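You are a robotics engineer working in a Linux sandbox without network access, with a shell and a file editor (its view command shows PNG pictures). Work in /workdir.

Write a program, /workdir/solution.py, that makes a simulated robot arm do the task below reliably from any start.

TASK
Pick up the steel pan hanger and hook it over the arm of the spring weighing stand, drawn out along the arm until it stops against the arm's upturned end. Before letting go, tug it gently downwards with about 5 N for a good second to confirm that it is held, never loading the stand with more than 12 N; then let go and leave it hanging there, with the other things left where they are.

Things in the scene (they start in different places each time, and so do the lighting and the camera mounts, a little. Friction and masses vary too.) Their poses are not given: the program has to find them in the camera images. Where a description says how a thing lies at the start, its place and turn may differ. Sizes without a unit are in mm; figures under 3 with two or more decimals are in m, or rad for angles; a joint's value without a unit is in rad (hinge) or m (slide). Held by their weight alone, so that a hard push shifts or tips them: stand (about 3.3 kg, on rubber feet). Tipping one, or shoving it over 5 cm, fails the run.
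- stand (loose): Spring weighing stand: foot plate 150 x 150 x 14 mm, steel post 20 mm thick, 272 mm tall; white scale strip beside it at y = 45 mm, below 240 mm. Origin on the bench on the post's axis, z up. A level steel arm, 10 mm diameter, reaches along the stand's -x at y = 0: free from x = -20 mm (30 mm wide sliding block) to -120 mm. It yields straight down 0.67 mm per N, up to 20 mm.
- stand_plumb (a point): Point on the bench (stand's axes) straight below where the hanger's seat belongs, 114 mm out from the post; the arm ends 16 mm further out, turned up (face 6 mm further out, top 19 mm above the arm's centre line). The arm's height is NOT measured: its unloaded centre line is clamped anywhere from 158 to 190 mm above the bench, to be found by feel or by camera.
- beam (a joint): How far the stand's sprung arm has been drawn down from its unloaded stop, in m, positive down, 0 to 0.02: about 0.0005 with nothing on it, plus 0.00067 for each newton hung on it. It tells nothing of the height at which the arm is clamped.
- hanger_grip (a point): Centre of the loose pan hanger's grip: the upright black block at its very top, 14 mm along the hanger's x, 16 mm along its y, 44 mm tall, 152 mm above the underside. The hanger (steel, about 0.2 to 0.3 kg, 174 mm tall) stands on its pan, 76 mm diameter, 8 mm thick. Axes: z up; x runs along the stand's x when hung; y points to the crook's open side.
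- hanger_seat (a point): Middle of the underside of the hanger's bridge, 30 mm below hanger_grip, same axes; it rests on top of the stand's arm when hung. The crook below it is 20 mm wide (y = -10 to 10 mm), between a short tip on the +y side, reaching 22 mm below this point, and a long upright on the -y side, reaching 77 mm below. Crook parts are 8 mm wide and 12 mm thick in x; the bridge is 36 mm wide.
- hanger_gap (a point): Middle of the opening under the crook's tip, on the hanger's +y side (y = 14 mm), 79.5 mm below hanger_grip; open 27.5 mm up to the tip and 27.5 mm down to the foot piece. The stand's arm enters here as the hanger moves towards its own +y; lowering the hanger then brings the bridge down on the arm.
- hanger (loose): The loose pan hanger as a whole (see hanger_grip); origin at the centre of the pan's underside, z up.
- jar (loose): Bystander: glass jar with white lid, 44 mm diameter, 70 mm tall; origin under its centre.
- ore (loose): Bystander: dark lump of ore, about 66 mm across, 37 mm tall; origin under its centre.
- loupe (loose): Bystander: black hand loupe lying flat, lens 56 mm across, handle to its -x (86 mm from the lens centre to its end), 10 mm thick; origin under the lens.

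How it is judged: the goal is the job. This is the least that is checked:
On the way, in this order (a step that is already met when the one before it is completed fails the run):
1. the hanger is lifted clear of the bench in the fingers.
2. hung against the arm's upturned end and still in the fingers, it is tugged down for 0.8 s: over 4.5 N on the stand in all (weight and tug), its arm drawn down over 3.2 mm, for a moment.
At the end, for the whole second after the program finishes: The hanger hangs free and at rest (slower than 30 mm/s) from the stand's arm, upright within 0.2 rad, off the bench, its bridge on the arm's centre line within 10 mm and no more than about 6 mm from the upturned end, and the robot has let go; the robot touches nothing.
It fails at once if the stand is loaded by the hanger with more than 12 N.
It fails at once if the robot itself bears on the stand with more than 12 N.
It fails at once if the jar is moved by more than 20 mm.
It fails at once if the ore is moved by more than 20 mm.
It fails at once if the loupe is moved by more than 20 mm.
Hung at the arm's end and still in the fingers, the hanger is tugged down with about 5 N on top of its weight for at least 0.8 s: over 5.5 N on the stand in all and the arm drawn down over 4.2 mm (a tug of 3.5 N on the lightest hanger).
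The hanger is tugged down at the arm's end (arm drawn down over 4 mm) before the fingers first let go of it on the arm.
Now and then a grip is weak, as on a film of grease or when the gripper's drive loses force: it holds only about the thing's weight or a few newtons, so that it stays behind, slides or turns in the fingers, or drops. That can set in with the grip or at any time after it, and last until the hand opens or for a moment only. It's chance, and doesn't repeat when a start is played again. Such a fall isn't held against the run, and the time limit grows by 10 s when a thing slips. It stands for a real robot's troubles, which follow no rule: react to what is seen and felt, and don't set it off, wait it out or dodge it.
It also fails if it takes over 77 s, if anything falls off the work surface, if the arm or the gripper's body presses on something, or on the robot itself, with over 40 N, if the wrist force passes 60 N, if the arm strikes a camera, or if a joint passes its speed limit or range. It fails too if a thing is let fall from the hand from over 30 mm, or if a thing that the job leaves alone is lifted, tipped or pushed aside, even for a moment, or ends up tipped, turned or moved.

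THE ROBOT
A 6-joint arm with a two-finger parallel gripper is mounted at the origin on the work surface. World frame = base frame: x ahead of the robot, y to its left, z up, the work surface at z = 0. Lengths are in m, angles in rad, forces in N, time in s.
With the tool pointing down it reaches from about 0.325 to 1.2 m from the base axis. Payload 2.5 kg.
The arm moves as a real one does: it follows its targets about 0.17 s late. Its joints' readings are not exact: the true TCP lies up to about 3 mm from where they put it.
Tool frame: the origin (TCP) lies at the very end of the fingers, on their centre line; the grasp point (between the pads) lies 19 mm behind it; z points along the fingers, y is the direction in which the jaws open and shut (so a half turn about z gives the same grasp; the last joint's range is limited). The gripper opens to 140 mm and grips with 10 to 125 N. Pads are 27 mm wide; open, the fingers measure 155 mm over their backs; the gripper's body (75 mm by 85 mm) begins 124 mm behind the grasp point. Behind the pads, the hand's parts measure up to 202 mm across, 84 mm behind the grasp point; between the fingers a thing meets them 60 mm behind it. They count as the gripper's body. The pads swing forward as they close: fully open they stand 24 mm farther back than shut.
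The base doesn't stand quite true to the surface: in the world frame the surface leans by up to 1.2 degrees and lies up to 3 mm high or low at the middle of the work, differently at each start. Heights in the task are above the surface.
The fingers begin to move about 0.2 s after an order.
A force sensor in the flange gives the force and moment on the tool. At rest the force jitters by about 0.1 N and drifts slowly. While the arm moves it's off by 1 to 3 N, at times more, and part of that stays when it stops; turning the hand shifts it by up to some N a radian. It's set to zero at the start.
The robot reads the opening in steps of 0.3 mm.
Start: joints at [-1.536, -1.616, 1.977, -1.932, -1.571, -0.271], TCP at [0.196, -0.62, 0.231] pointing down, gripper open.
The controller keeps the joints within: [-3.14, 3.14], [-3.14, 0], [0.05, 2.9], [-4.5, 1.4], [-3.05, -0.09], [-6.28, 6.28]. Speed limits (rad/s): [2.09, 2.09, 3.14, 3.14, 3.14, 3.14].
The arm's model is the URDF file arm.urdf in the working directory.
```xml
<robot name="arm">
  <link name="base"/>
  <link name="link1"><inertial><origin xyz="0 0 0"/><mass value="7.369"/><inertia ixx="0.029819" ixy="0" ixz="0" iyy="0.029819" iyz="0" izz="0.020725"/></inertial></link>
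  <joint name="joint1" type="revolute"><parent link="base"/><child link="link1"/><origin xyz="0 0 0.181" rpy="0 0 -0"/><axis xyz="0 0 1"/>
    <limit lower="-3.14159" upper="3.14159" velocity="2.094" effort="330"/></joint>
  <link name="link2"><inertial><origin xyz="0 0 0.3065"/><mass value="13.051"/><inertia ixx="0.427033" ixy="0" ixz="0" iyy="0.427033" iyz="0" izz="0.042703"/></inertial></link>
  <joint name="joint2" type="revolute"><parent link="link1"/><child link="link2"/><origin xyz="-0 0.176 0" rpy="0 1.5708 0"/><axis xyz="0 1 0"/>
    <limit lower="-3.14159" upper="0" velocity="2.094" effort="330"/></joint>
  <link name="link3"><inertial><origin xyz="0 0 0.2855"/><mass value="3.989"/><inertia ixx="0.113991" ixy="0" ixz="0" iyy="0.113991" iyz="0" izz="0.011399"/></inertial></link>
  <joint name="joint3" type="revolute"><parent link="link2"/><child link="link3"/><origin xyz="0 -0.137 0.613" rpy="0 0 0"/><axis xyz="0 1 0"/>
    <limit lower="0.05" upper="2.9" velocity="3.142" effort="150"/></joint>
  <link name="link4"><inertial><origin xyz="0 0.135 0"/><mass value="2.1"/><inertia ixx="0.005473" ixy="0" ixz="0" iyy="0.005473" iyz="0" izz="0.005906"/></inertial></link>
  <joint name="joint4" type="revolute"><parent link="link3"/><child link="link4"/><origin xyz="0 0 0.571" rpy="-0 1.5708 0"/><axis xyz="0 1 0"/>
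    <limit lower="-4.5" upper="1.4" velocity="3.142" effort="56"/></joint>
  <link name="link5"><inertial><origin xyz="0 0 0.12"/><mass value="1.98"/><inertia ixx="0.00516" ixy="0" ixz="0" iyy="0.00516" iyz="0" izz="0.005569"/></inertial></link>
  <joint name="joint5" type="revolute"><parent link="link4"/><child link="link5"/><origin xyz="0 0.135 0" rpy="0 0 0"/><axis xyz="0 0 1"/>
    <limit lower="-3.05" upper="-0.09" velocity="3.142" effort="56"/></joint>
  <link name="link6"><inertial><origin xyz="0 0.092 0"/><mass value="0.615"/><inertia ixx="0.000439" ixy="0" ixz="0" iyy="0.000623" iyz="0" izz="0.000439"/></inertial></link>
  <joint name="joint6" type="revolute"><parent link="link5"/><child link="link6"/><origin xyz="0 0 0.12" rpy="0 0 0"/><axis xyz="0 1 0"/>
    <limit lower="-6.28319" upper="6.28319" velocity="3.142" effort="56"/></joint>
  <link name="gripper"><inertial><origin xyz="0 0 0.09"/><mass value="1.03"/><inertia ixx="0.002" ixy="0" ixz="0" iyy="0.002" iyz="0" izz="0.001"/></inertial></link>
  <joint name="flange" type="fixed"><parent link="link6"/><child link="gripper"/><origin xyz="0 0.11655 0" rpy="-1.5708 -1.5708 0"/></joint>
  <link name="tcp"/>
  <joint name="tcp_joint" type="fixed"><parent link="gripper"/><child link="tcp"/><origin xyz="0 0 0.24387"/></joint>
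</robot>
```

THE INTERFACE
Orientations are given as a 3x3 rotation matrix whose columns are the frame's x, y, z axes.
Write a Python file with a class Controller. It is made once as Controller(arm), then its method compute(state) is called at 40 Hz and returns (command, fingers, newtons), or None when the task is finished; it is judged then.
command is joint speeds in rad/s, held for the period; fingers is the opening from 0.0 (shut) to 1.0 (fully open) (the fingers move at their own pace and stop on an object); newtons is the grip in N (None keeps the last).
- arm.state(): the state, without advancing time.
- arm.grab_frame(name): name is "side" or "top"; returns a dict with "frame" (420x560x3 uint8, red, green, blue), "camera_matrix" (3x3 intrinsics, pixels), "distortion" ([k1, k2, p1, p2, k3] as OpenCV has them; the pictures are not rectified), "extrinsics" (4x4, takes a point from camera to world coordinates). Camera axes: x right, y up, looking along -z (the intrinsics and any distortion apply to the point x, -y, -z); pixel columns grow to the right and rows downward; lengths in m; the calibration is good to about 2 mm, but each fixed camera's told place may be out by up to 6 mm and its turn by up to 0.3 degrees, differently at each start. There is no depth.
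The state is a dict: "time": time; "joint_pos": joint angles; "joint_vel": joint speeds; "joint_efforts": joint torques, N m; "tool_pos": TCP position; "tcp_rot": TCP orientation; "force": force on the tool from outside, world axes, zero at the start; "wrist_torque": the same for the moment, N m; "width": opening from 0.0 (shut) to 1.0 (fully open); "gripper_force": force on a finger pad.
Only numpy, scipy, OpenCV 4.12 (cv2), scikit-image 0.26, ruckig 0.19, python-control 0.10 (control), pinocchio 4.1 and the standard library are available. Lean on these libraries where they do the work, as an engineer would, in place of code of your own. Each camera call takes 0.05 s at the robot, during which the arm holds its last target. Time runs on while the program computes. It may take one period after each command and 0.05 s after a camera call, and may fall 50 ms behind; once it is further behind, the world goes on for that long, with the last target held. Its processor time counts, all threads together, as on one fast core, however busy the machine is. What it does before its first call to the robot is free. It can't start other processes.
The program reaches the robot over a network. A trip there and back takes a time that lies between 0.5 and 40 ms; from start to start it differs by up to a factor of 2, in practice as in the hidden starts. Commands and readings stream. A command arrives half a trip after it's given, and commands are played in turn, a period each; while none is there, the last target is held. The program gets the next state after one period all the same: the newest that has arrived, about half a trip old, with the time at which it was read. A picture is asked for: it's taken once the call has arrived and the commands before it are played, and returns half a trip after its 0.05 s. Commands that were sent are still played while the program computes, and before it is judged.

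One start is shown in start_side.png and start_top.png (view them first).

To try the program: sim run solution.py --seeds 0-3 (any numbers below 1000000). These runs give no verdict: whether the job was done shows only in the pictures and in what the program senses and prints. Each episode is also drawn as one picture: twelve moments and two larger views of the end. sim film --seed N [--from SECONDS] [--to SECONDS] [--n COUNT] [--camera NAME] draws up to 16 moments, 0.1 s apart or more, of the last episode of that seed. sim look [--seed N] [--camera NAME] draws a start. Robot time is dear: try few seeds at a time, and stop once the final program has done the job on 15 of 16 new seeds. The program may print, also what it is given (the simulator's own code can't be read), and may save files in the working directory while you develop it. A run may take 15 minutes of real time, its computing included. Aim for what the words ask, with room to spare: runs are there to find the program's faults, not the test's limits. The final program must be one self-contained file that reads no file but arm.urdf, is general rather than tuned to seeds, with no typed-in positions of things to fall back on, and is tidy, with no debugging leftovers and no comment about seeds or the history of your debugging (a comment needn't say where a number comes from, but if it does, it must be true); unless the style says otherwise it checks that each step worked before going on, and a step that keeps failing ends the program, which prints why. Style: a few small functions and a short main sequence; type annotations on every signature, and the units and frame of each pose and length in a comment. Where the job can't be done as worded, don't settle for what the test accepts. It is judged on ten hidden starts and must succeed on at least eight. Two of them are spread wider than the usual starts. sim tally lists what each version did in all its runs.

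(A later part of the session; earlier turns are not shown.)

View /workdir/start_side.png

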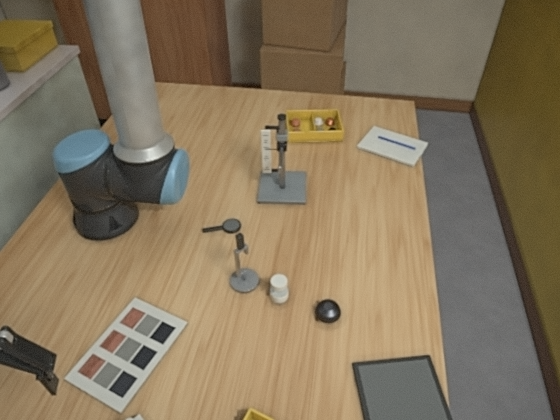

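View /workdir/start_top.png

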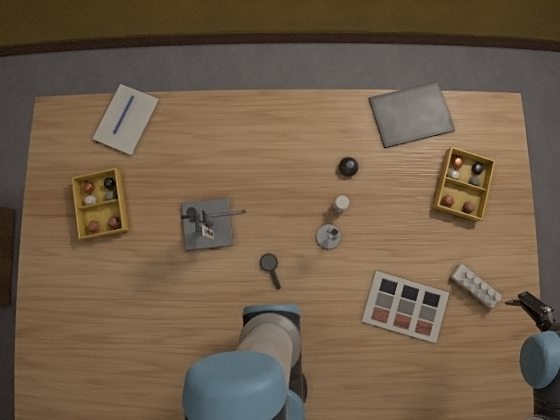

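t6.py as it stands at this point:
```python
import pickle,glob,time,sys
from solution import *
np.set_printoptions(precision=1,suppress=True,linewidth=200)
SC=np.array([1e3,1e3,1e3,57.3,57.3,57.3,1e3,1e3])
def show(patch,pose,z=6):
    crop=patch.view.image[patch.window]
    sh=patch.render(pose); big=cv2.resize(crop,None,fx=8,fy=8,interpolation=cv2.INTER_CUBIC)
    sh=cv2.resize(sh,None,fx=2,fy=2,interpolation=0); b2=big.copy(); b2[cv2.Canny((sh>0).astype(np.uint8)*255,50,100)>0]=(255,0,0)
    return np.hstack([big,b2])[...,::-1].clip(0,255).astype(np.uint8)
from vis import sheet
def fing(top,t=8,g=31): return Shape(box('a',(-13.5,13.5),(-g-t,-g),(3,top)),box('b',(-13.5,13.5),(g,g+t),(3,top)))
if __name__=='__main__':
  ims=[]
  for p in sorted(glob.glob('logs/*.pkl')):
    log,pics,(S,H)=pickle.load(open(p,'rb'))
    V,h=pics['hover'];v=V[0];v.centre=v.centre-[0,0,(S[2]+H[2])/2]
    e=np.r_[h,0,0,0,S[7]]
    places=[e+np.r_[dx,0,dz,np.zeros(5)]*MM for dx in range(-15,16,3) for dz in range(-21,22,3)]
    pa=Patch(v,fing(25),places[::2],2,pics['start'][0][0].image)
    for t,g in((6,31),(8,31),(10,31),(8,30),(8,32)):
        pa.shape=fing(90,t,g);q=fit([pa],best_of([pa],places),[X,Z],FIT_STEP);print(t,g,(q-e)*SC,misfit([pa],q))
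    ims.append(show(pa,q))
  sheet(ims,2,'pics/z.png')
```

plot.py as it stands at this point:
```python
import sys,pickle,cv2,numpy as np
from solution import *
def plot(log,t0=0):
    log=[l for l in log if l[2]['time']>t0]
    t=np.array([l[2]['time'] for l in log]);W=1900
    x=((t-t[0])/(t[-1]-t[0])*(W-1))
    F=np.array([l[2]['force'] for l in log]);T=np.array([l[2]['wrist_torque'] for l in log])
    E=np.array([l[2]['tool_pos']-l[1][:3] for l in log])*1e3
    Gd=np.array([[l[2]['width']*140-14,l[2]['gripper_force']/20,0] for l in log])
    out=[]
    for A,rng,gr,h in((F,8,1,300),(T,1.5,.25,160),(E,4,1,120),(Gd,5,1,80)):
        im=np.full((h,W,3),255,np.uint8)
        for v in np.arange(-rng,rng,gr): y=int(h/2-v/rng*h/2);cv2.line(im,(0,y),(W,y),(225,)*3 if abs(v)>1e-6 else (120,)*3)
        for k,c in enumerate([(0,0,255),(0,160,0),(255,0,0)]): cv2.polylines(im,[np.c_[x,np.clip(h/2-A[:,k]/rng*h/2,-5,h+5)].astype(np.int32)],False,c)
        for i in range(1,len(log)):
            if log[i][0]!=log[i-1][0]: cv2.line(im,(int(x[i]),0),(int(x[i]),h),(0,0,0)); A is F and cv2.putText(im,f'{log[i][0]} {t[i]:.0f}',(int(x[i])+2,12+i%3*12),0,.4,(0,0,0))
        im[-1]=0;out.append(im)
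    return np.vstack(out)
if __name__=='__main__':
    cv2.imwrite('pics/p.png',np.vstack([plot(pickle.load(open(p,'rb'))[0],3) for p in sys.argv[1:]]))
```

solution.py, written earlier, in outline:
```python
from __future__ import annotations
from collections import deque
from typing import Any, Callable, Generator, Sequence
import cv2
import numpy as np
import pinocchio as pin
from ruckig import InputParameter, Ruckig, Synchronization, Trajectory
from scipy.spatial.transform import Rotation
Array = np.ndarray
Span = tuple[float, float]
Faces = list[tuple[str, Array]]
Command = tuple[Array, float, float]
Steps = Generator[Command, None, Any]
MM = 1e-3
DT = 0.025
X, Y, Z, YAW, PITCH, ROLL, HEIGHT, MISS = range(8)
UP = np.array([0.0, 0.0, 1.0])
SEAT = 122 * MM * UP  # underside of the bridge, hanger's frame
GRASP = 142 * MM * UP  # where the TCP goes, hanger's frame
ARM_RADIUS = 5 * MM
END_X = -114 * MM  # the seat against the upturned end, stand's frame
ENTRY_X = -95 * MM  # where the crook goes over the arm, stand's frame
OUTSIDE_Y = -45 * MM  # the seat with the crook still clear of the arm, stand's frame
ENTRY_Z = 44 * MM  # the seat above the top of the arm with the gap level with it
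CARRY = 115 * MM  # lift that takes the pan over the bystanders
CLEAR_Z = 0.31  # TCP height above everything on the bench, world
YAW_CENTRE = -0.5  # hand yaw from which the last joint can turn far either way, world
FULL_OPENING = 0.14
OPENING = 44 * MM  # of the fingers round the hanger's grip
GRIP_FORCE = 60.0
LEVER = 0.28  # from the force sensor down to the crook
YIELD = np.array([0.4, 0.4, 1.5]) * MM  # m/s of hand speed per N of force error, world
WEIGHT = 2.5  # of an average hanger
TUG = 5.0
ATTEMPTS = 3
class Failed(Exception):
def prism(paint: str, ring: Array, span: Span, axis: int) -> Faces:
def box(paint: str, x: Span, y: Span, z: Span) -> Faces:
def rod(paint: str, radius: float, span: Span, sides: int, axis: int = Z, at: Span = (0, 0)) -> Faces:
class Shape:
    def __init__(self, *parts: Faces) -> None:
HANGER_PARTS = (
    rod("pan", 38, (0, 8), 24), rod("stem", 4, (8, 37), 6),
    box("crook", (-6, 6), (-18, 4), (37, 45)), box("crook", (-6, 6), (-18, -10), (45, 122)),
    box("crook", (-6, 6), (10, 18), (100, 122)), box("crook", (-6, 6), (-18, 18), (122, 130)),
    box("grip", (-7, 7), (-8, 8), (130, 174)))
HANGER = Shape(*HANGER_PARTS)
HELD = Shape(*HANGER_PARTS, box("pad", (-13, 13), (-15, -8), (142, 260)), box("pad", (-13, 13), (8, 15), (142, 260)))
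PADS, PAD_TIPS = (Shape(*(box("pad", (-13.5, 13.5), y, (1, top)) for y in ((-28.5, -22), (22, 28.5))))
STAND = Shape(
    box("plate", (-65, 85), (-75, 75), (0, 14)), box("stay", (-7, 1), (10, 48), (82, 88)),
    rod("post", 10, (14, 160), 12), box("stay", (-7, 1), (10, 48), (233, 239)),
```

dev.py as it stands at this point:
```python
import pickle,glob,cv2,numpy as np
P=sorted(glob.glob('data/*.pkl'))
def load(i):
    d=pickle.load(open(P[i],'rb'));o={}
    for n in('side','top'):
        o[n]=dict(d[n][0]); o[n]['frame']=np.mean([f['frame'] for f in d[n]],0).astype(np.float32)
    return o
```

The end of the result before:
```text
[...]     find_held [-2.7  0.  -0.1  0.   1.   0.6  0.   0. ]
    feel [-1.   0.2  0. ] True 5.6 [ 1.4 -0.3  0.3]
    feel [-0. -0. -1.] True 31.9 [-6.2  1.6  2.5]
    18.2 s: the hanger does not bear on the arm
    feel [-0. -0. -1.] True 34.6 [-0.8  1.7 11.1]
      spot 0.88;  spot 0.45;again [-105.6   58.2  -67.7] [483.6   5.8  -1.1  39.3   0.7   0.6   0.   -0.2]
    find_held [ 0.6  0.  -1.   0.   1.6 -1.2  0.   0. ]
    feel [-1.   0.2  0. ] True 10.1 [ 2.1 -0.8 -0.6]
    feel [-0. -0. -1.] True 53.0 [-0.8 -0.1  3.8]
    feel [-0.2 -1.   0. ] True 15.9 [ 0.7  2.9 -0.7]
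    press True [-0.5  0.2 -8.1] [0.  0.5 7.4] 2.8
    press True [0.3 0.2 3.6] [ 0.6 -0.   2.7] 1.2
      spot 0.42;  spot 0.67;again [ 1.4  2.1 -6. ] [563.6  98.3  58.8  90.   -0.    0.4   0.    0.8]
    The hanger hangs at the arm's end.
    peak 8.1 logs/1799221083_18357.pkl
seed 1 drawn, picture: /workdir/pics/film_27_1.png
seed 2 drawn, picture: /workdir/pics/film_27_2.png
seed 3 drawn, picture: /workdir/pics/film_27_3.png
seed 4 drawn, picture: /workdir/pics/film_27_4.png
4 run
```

```bash
cd /workdir; cat > ov.py <<'E'
import sys,pickle
from t6 import show,sheet,SC
from solution import *
from plot import plot
def mk(d): v=View.__new__(View);v.__dict__.update(d);return v
if __name__=='__main__':
  ims=[]
  for p in sys.argv[1:]:
    log,pics=pickle.load(open(p,'rb'))
    print(p,[round(l[2]['width']*140,1) for l in log if l[0]=='carry'][::40])
    for name,d,em,e,q in pics:
        if name=='again':
            for dd,m in zip(d,em): ims.append(cv2.resize(show(Patch(mk(dd),HANGER,[q],6,m),q),(400,400)))
        elif name=='find_held': ims.append(cv2.resize(show(Patch(mk(d),HANGER,[q],6,em,HELD),q),(400,400)))
        else: ims.append(cv2.resize(show(Patch(mk(d),PAD_TIPS,[q],6,em,PADS),q),(400,200)))
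  sheet(ims,4,'pics/z.png')
  cv2.imwrite('pics/p.png',np.vstack([plot(pickle.load(open(p,'rb'))[0],3) for p in sys.argv[-2:]]))
E
python ov.py logs/*18355.pkl logs/*18361.pkl logs/*18359.pkl logs/*18357.pkl
```

View /workdir/pics/z.png

View /workdir/pics/p.png

```text
logs/1799221021_18355.pkl [14.0, 14.0, 14.0, 14.0]
logs/1799221018_18361.pkl [14.0, 13.6, 13.6, 13.6]
logs/1799221020_18359.pkl [13.6, 13.6, 13.6, 13.6]
logs/1799221083_18357.pkl [17.2, 17.2, 17.2, 14.3, 14.3, 14.3]
```

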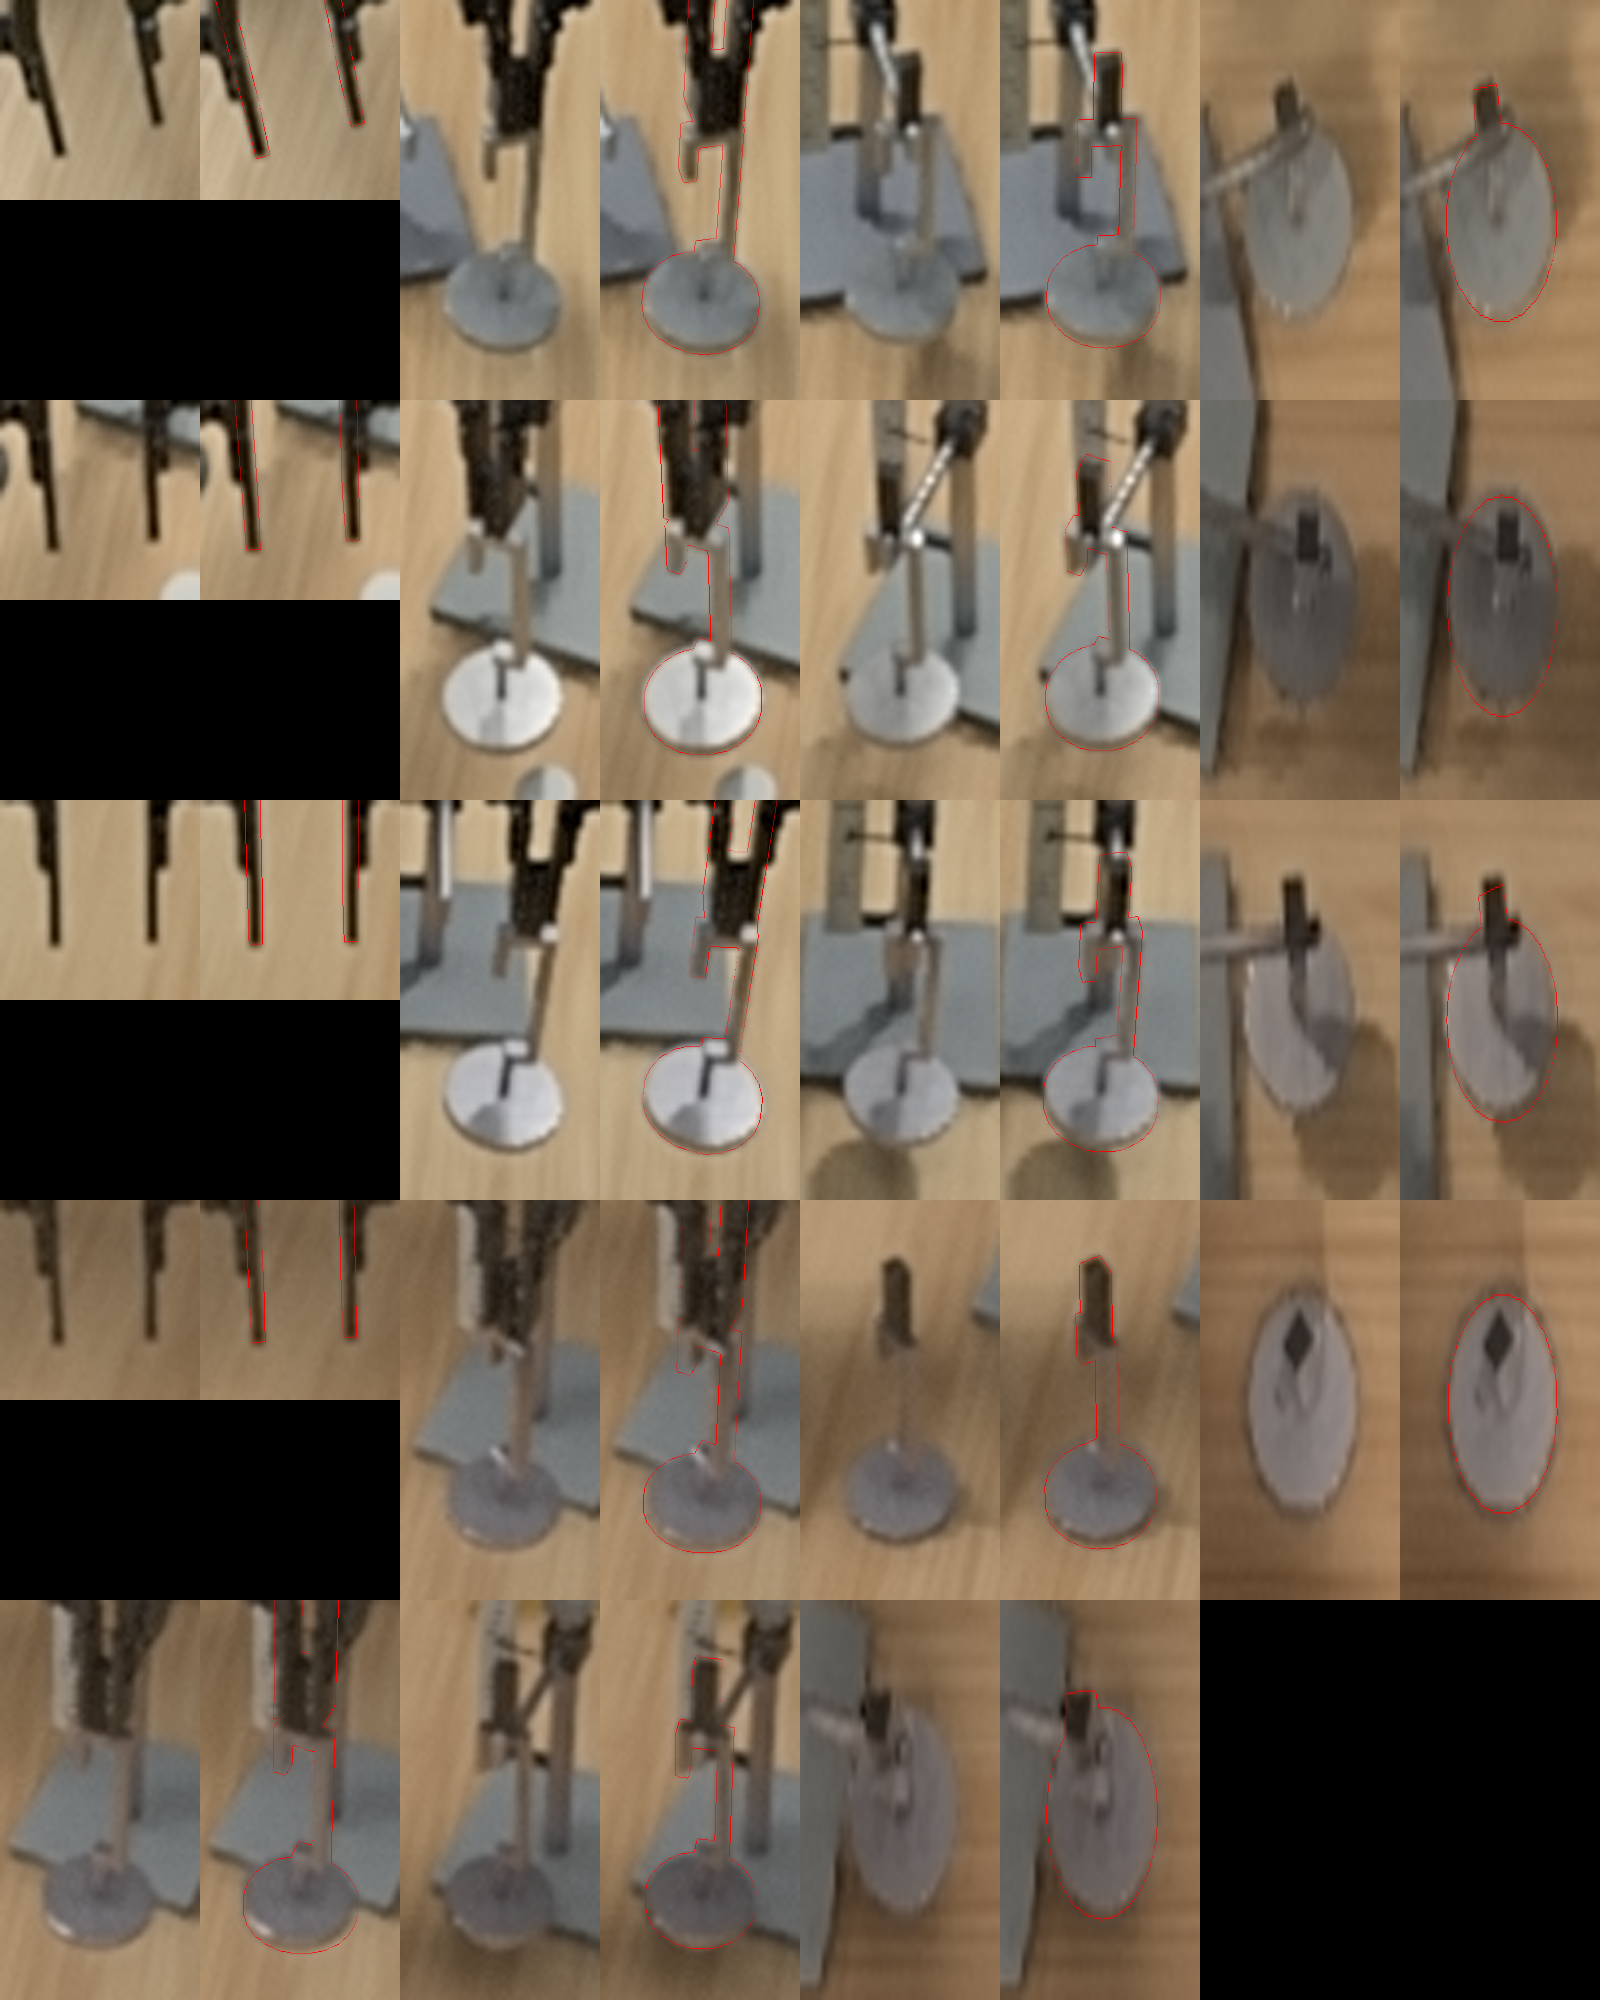

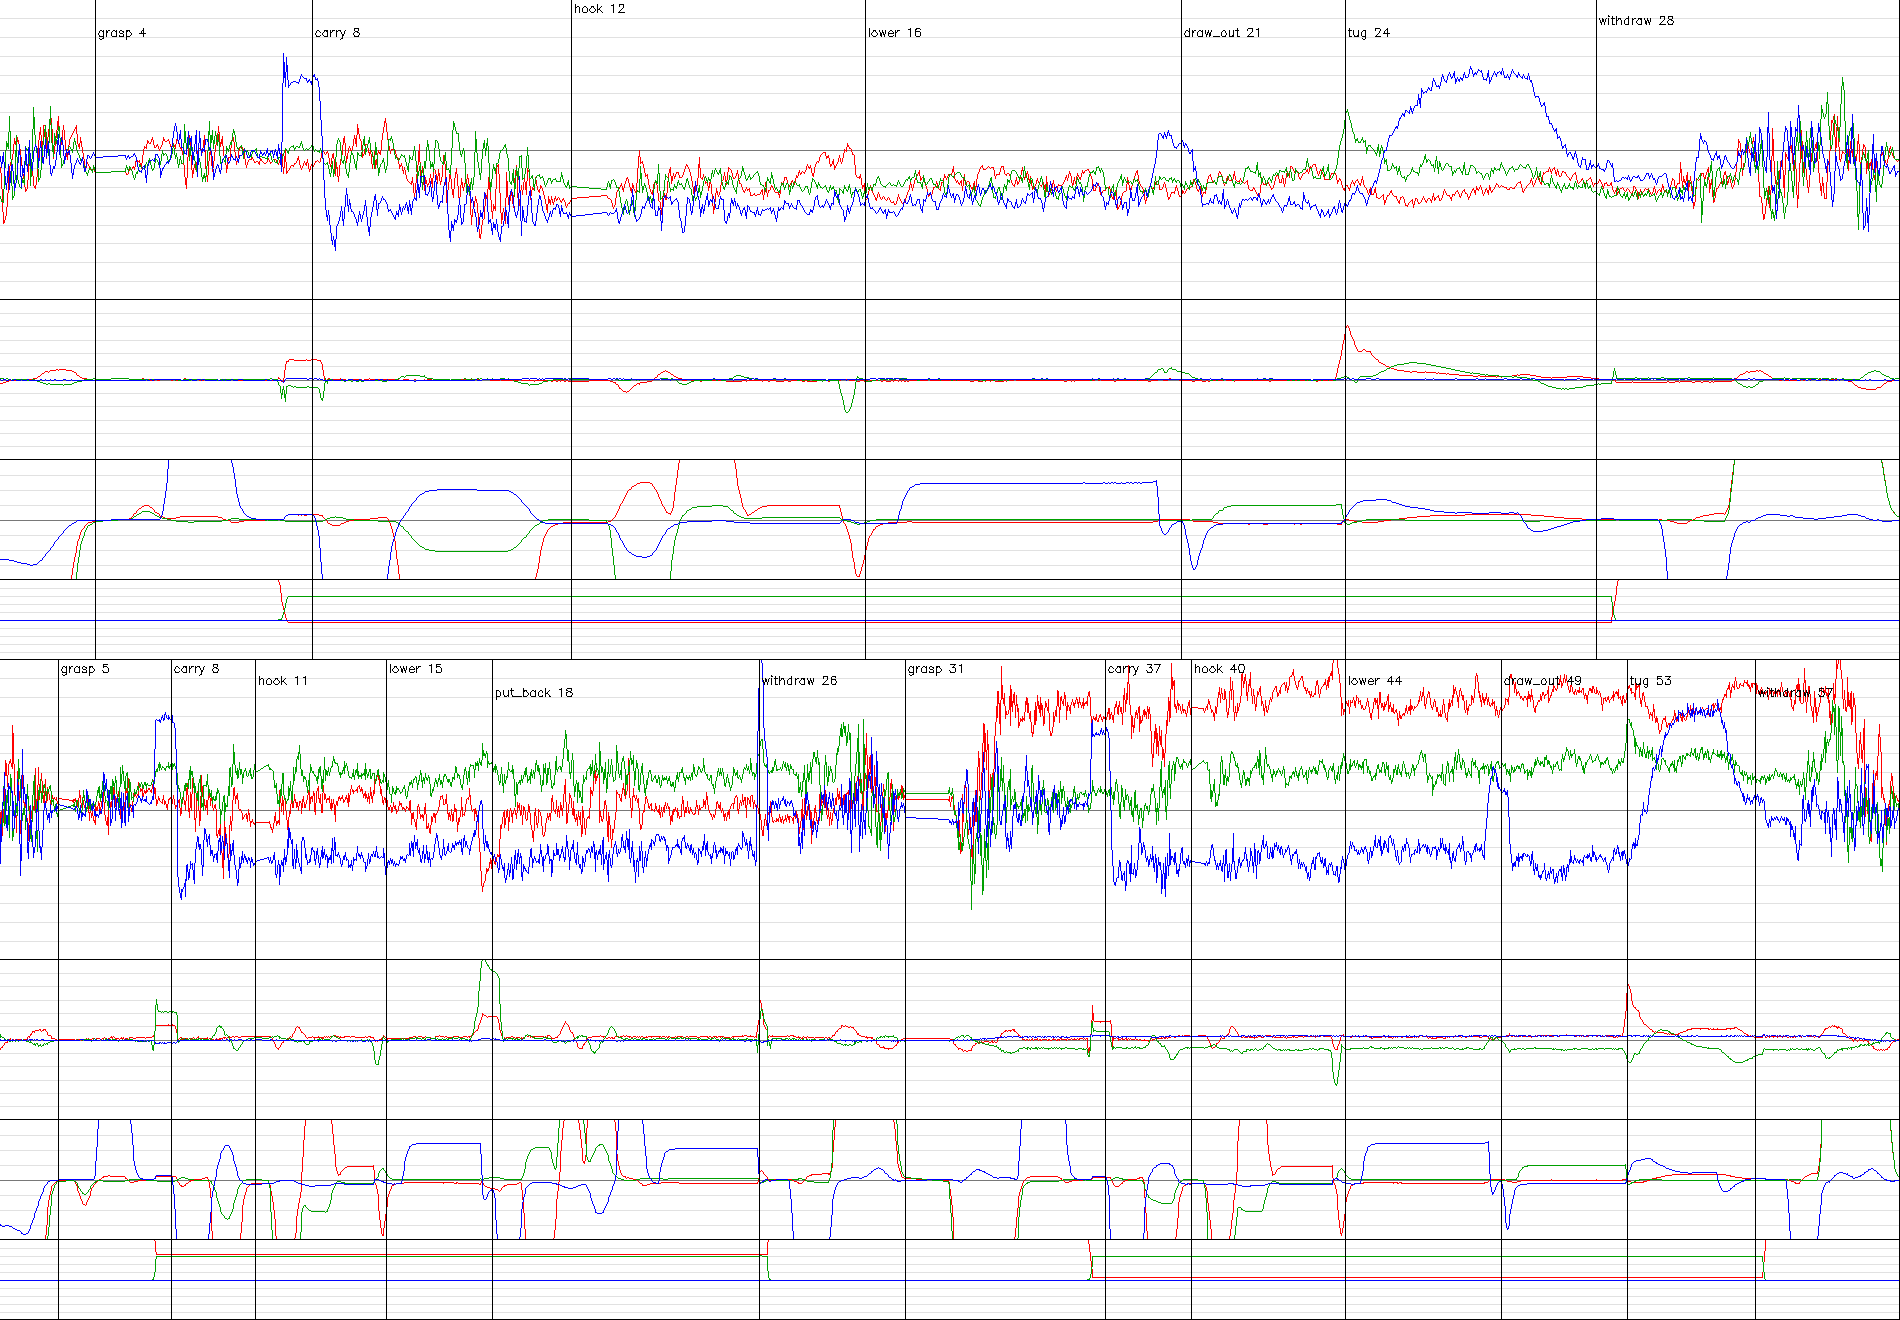

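```bash
cd /workdir; cat > t9.py <<'E'
import pickle,glob,sys
import solution as so
from solution import *
from multiprocessing import Pool
class A:
    def __init__(s,p): s.d=pickle.load(open(p,'rb'));s.k=0
    def grab_frame(s,n): s.k+=1;return s.d[n][s.k%4]
P=sorted(glob.glob('data/*.pkl'))
T=[166, 284, 282, 300, 50, 27, 154, 98, 206, 345, 242, 210, 343, 314, 185, 117, 30, 118, 30, 316]
def shape(e,pan,split):
    b=lambda n,x,y,z: box(n,(x[0]+e,x[1]-e),(y[0]+e,y[1]-e),(z[0],z[1]-e))
    return Shape(rod("pan", 38, (pan, 8), 24), rod("stem", 4, (8, 37), 6),b("foot" if split else 'crook', (-6, 6), (-18, 4), (37, 45)), b("crook", (-6, 6), (-18, -10), (45, 122)),
    b("crook", (-6, 6), (10, 18), (100, 122)), b("br" if split>1 else "crook", (-6, 6), (-18, 18), (122, 130)),b("grip", (-7, 7), (-8, 8), (130, 174)))
def run(cfg):
    e,pan,split,sig,scale,cw=cfg
    so.blur.__defaults__=(sig,)
    def soften(d):
        er=(d@np.array([[1/3,cw],[1/3,0],[1/3,-cw]])).ravel()/scale; return er/np.sqrt(np.sqrt(1+er*er/4))
    Patch.soften=staticmethod(soften); S=shape(e,pan,split); out=[];fl=[];err=[]
    for i,(V,h) in enumerate(D):
        turns=[changed(h,YAW,a) for a in np.radians(T[i]+np.arange(0,360,15))]
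        pas=[Patch(v,S,turns,2) for v in V]
        h2=fit(pas,turns[0],[X,Y,Z,PITCH,ROLL,MISS],HANGER_STEP,4)
        c=np.array([misfit(pas,fit(pas,np.r_[locate(h2,[0,0,0]),t[3],0,0,h2[6:]],[X,Y,PITCH,ROLL],HANGER_STEP,2)) for t in turns])
        good=c[[23,0,1]].min();flip=c[11:14].min();bad=np.r_[c[2:11],c[14:23]].min()
        out.append((bad/min(good,flip)-1)*100);fl.append((flip/good-1)*100)
    return cfg,np.sort(out)[:6].round(1),round(out[4],1),np.sort(fl)[:4].round(1)
D=[]
for p in P:
    V=[View(A(p),n,np.zeros(3)) for n in('side','top')];D.append((V,find_hanger(V,[None,None],[0.])))
C=[(0,0,0,.75,8,1),(.5,0,0,.75,8,1),(1,0,0,.75,8,1),(.5,3,0,.75,8,1),(.5,0,1,.75,8,1),(.5,0,2,.75,8,1),(.5,0,0,.55,8,1),(.5,0,0,1.,8,1),(.5,0,0,.75,3,1),(.5,0,0,.75,8,.4),(.5,0,0,.75,8,2),(1,0,2,.55,4,.5)]
with Pool(4) as p:
    for r in p.imap(run,C): print(*r,flush=True)
E
OMP_NUM_THREADS=1 OPENBLAS_NUM_THREADS=1 python t9.py
```

```text
(0, 0, 0, 0.75, 8, 1) [ 2.6 11.4 17.1 17.1 20.2 21.8] 2.6 [1.4 2.8 4.5 7.6]
(0.5, 0, 0, 0.75, 8, 1) [ 4.1 12.8 16.  19.1 19.5 20. ] 4.1 [3.8 7.  7.2 8.1]
(1, 0, 0, 0.75, 8, 1) [ 6.9 12.4 13.8 15.3 15.5 16.2] 6.9 [5.1 8.1 8.9 8.9]
(0.5, 3, 0, 0.75, 8, 1) [ 3.  12.1 16.9 18.6 18.7 19.6] 3.0 [4.  6.3 7.2 7.9]
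(0.5, 0, 1, 0.75, 8, 1) [ 4.8 12.9 19.4 21.  21.6 21.9] 4.8 [ 1.6  3.   9.8 11.6]
(0.5, 0, 2, 0.75, 8, 1) [ 5.1 11.4 18.5 19.9 22.7 23.5] 5.1 [ 1.9  4.4  9.2 10. ]
(0.5, 0, 0, 0.55, 8, 1) [ 2.9 13.6 16.1 18.6 18.9 19.1] 2.9 [2.4 3.9 6.5 7.2]
(0.5, 0, 0, 1.0, 8, 1) [ 4.4 12.4 15.5 19.5 20.9 22. ] 4.4 [2.7 7.8 9.7 9.9]
(0.5, 0, 0, 0.75, 3, 1) [ 3.4 10.8 12.5 14.3 14.4 15.9] 3.4 [2.9 5.3 5.7 8.1]
(0.5, 0, 0, 0.75, 8, 0.4) [ 4.4 12.3 14.6 22.6 24.1 27.1] 4.4 [7.  7.2 9.4 9.7]
(0.5, 0, 0, 0.75, 8, 2) [ 3.3 10.4 11.2 14.4 16.  17.6] 3.3 [-0.9  4.1  6.3  7.3]
(1, 0, 2, 0.55, 4, 0.5) [ 5.7 10.7 13.6 16.3 16.3 18.2] 5.7 [0.9 6.1 6.9 8.1]
```

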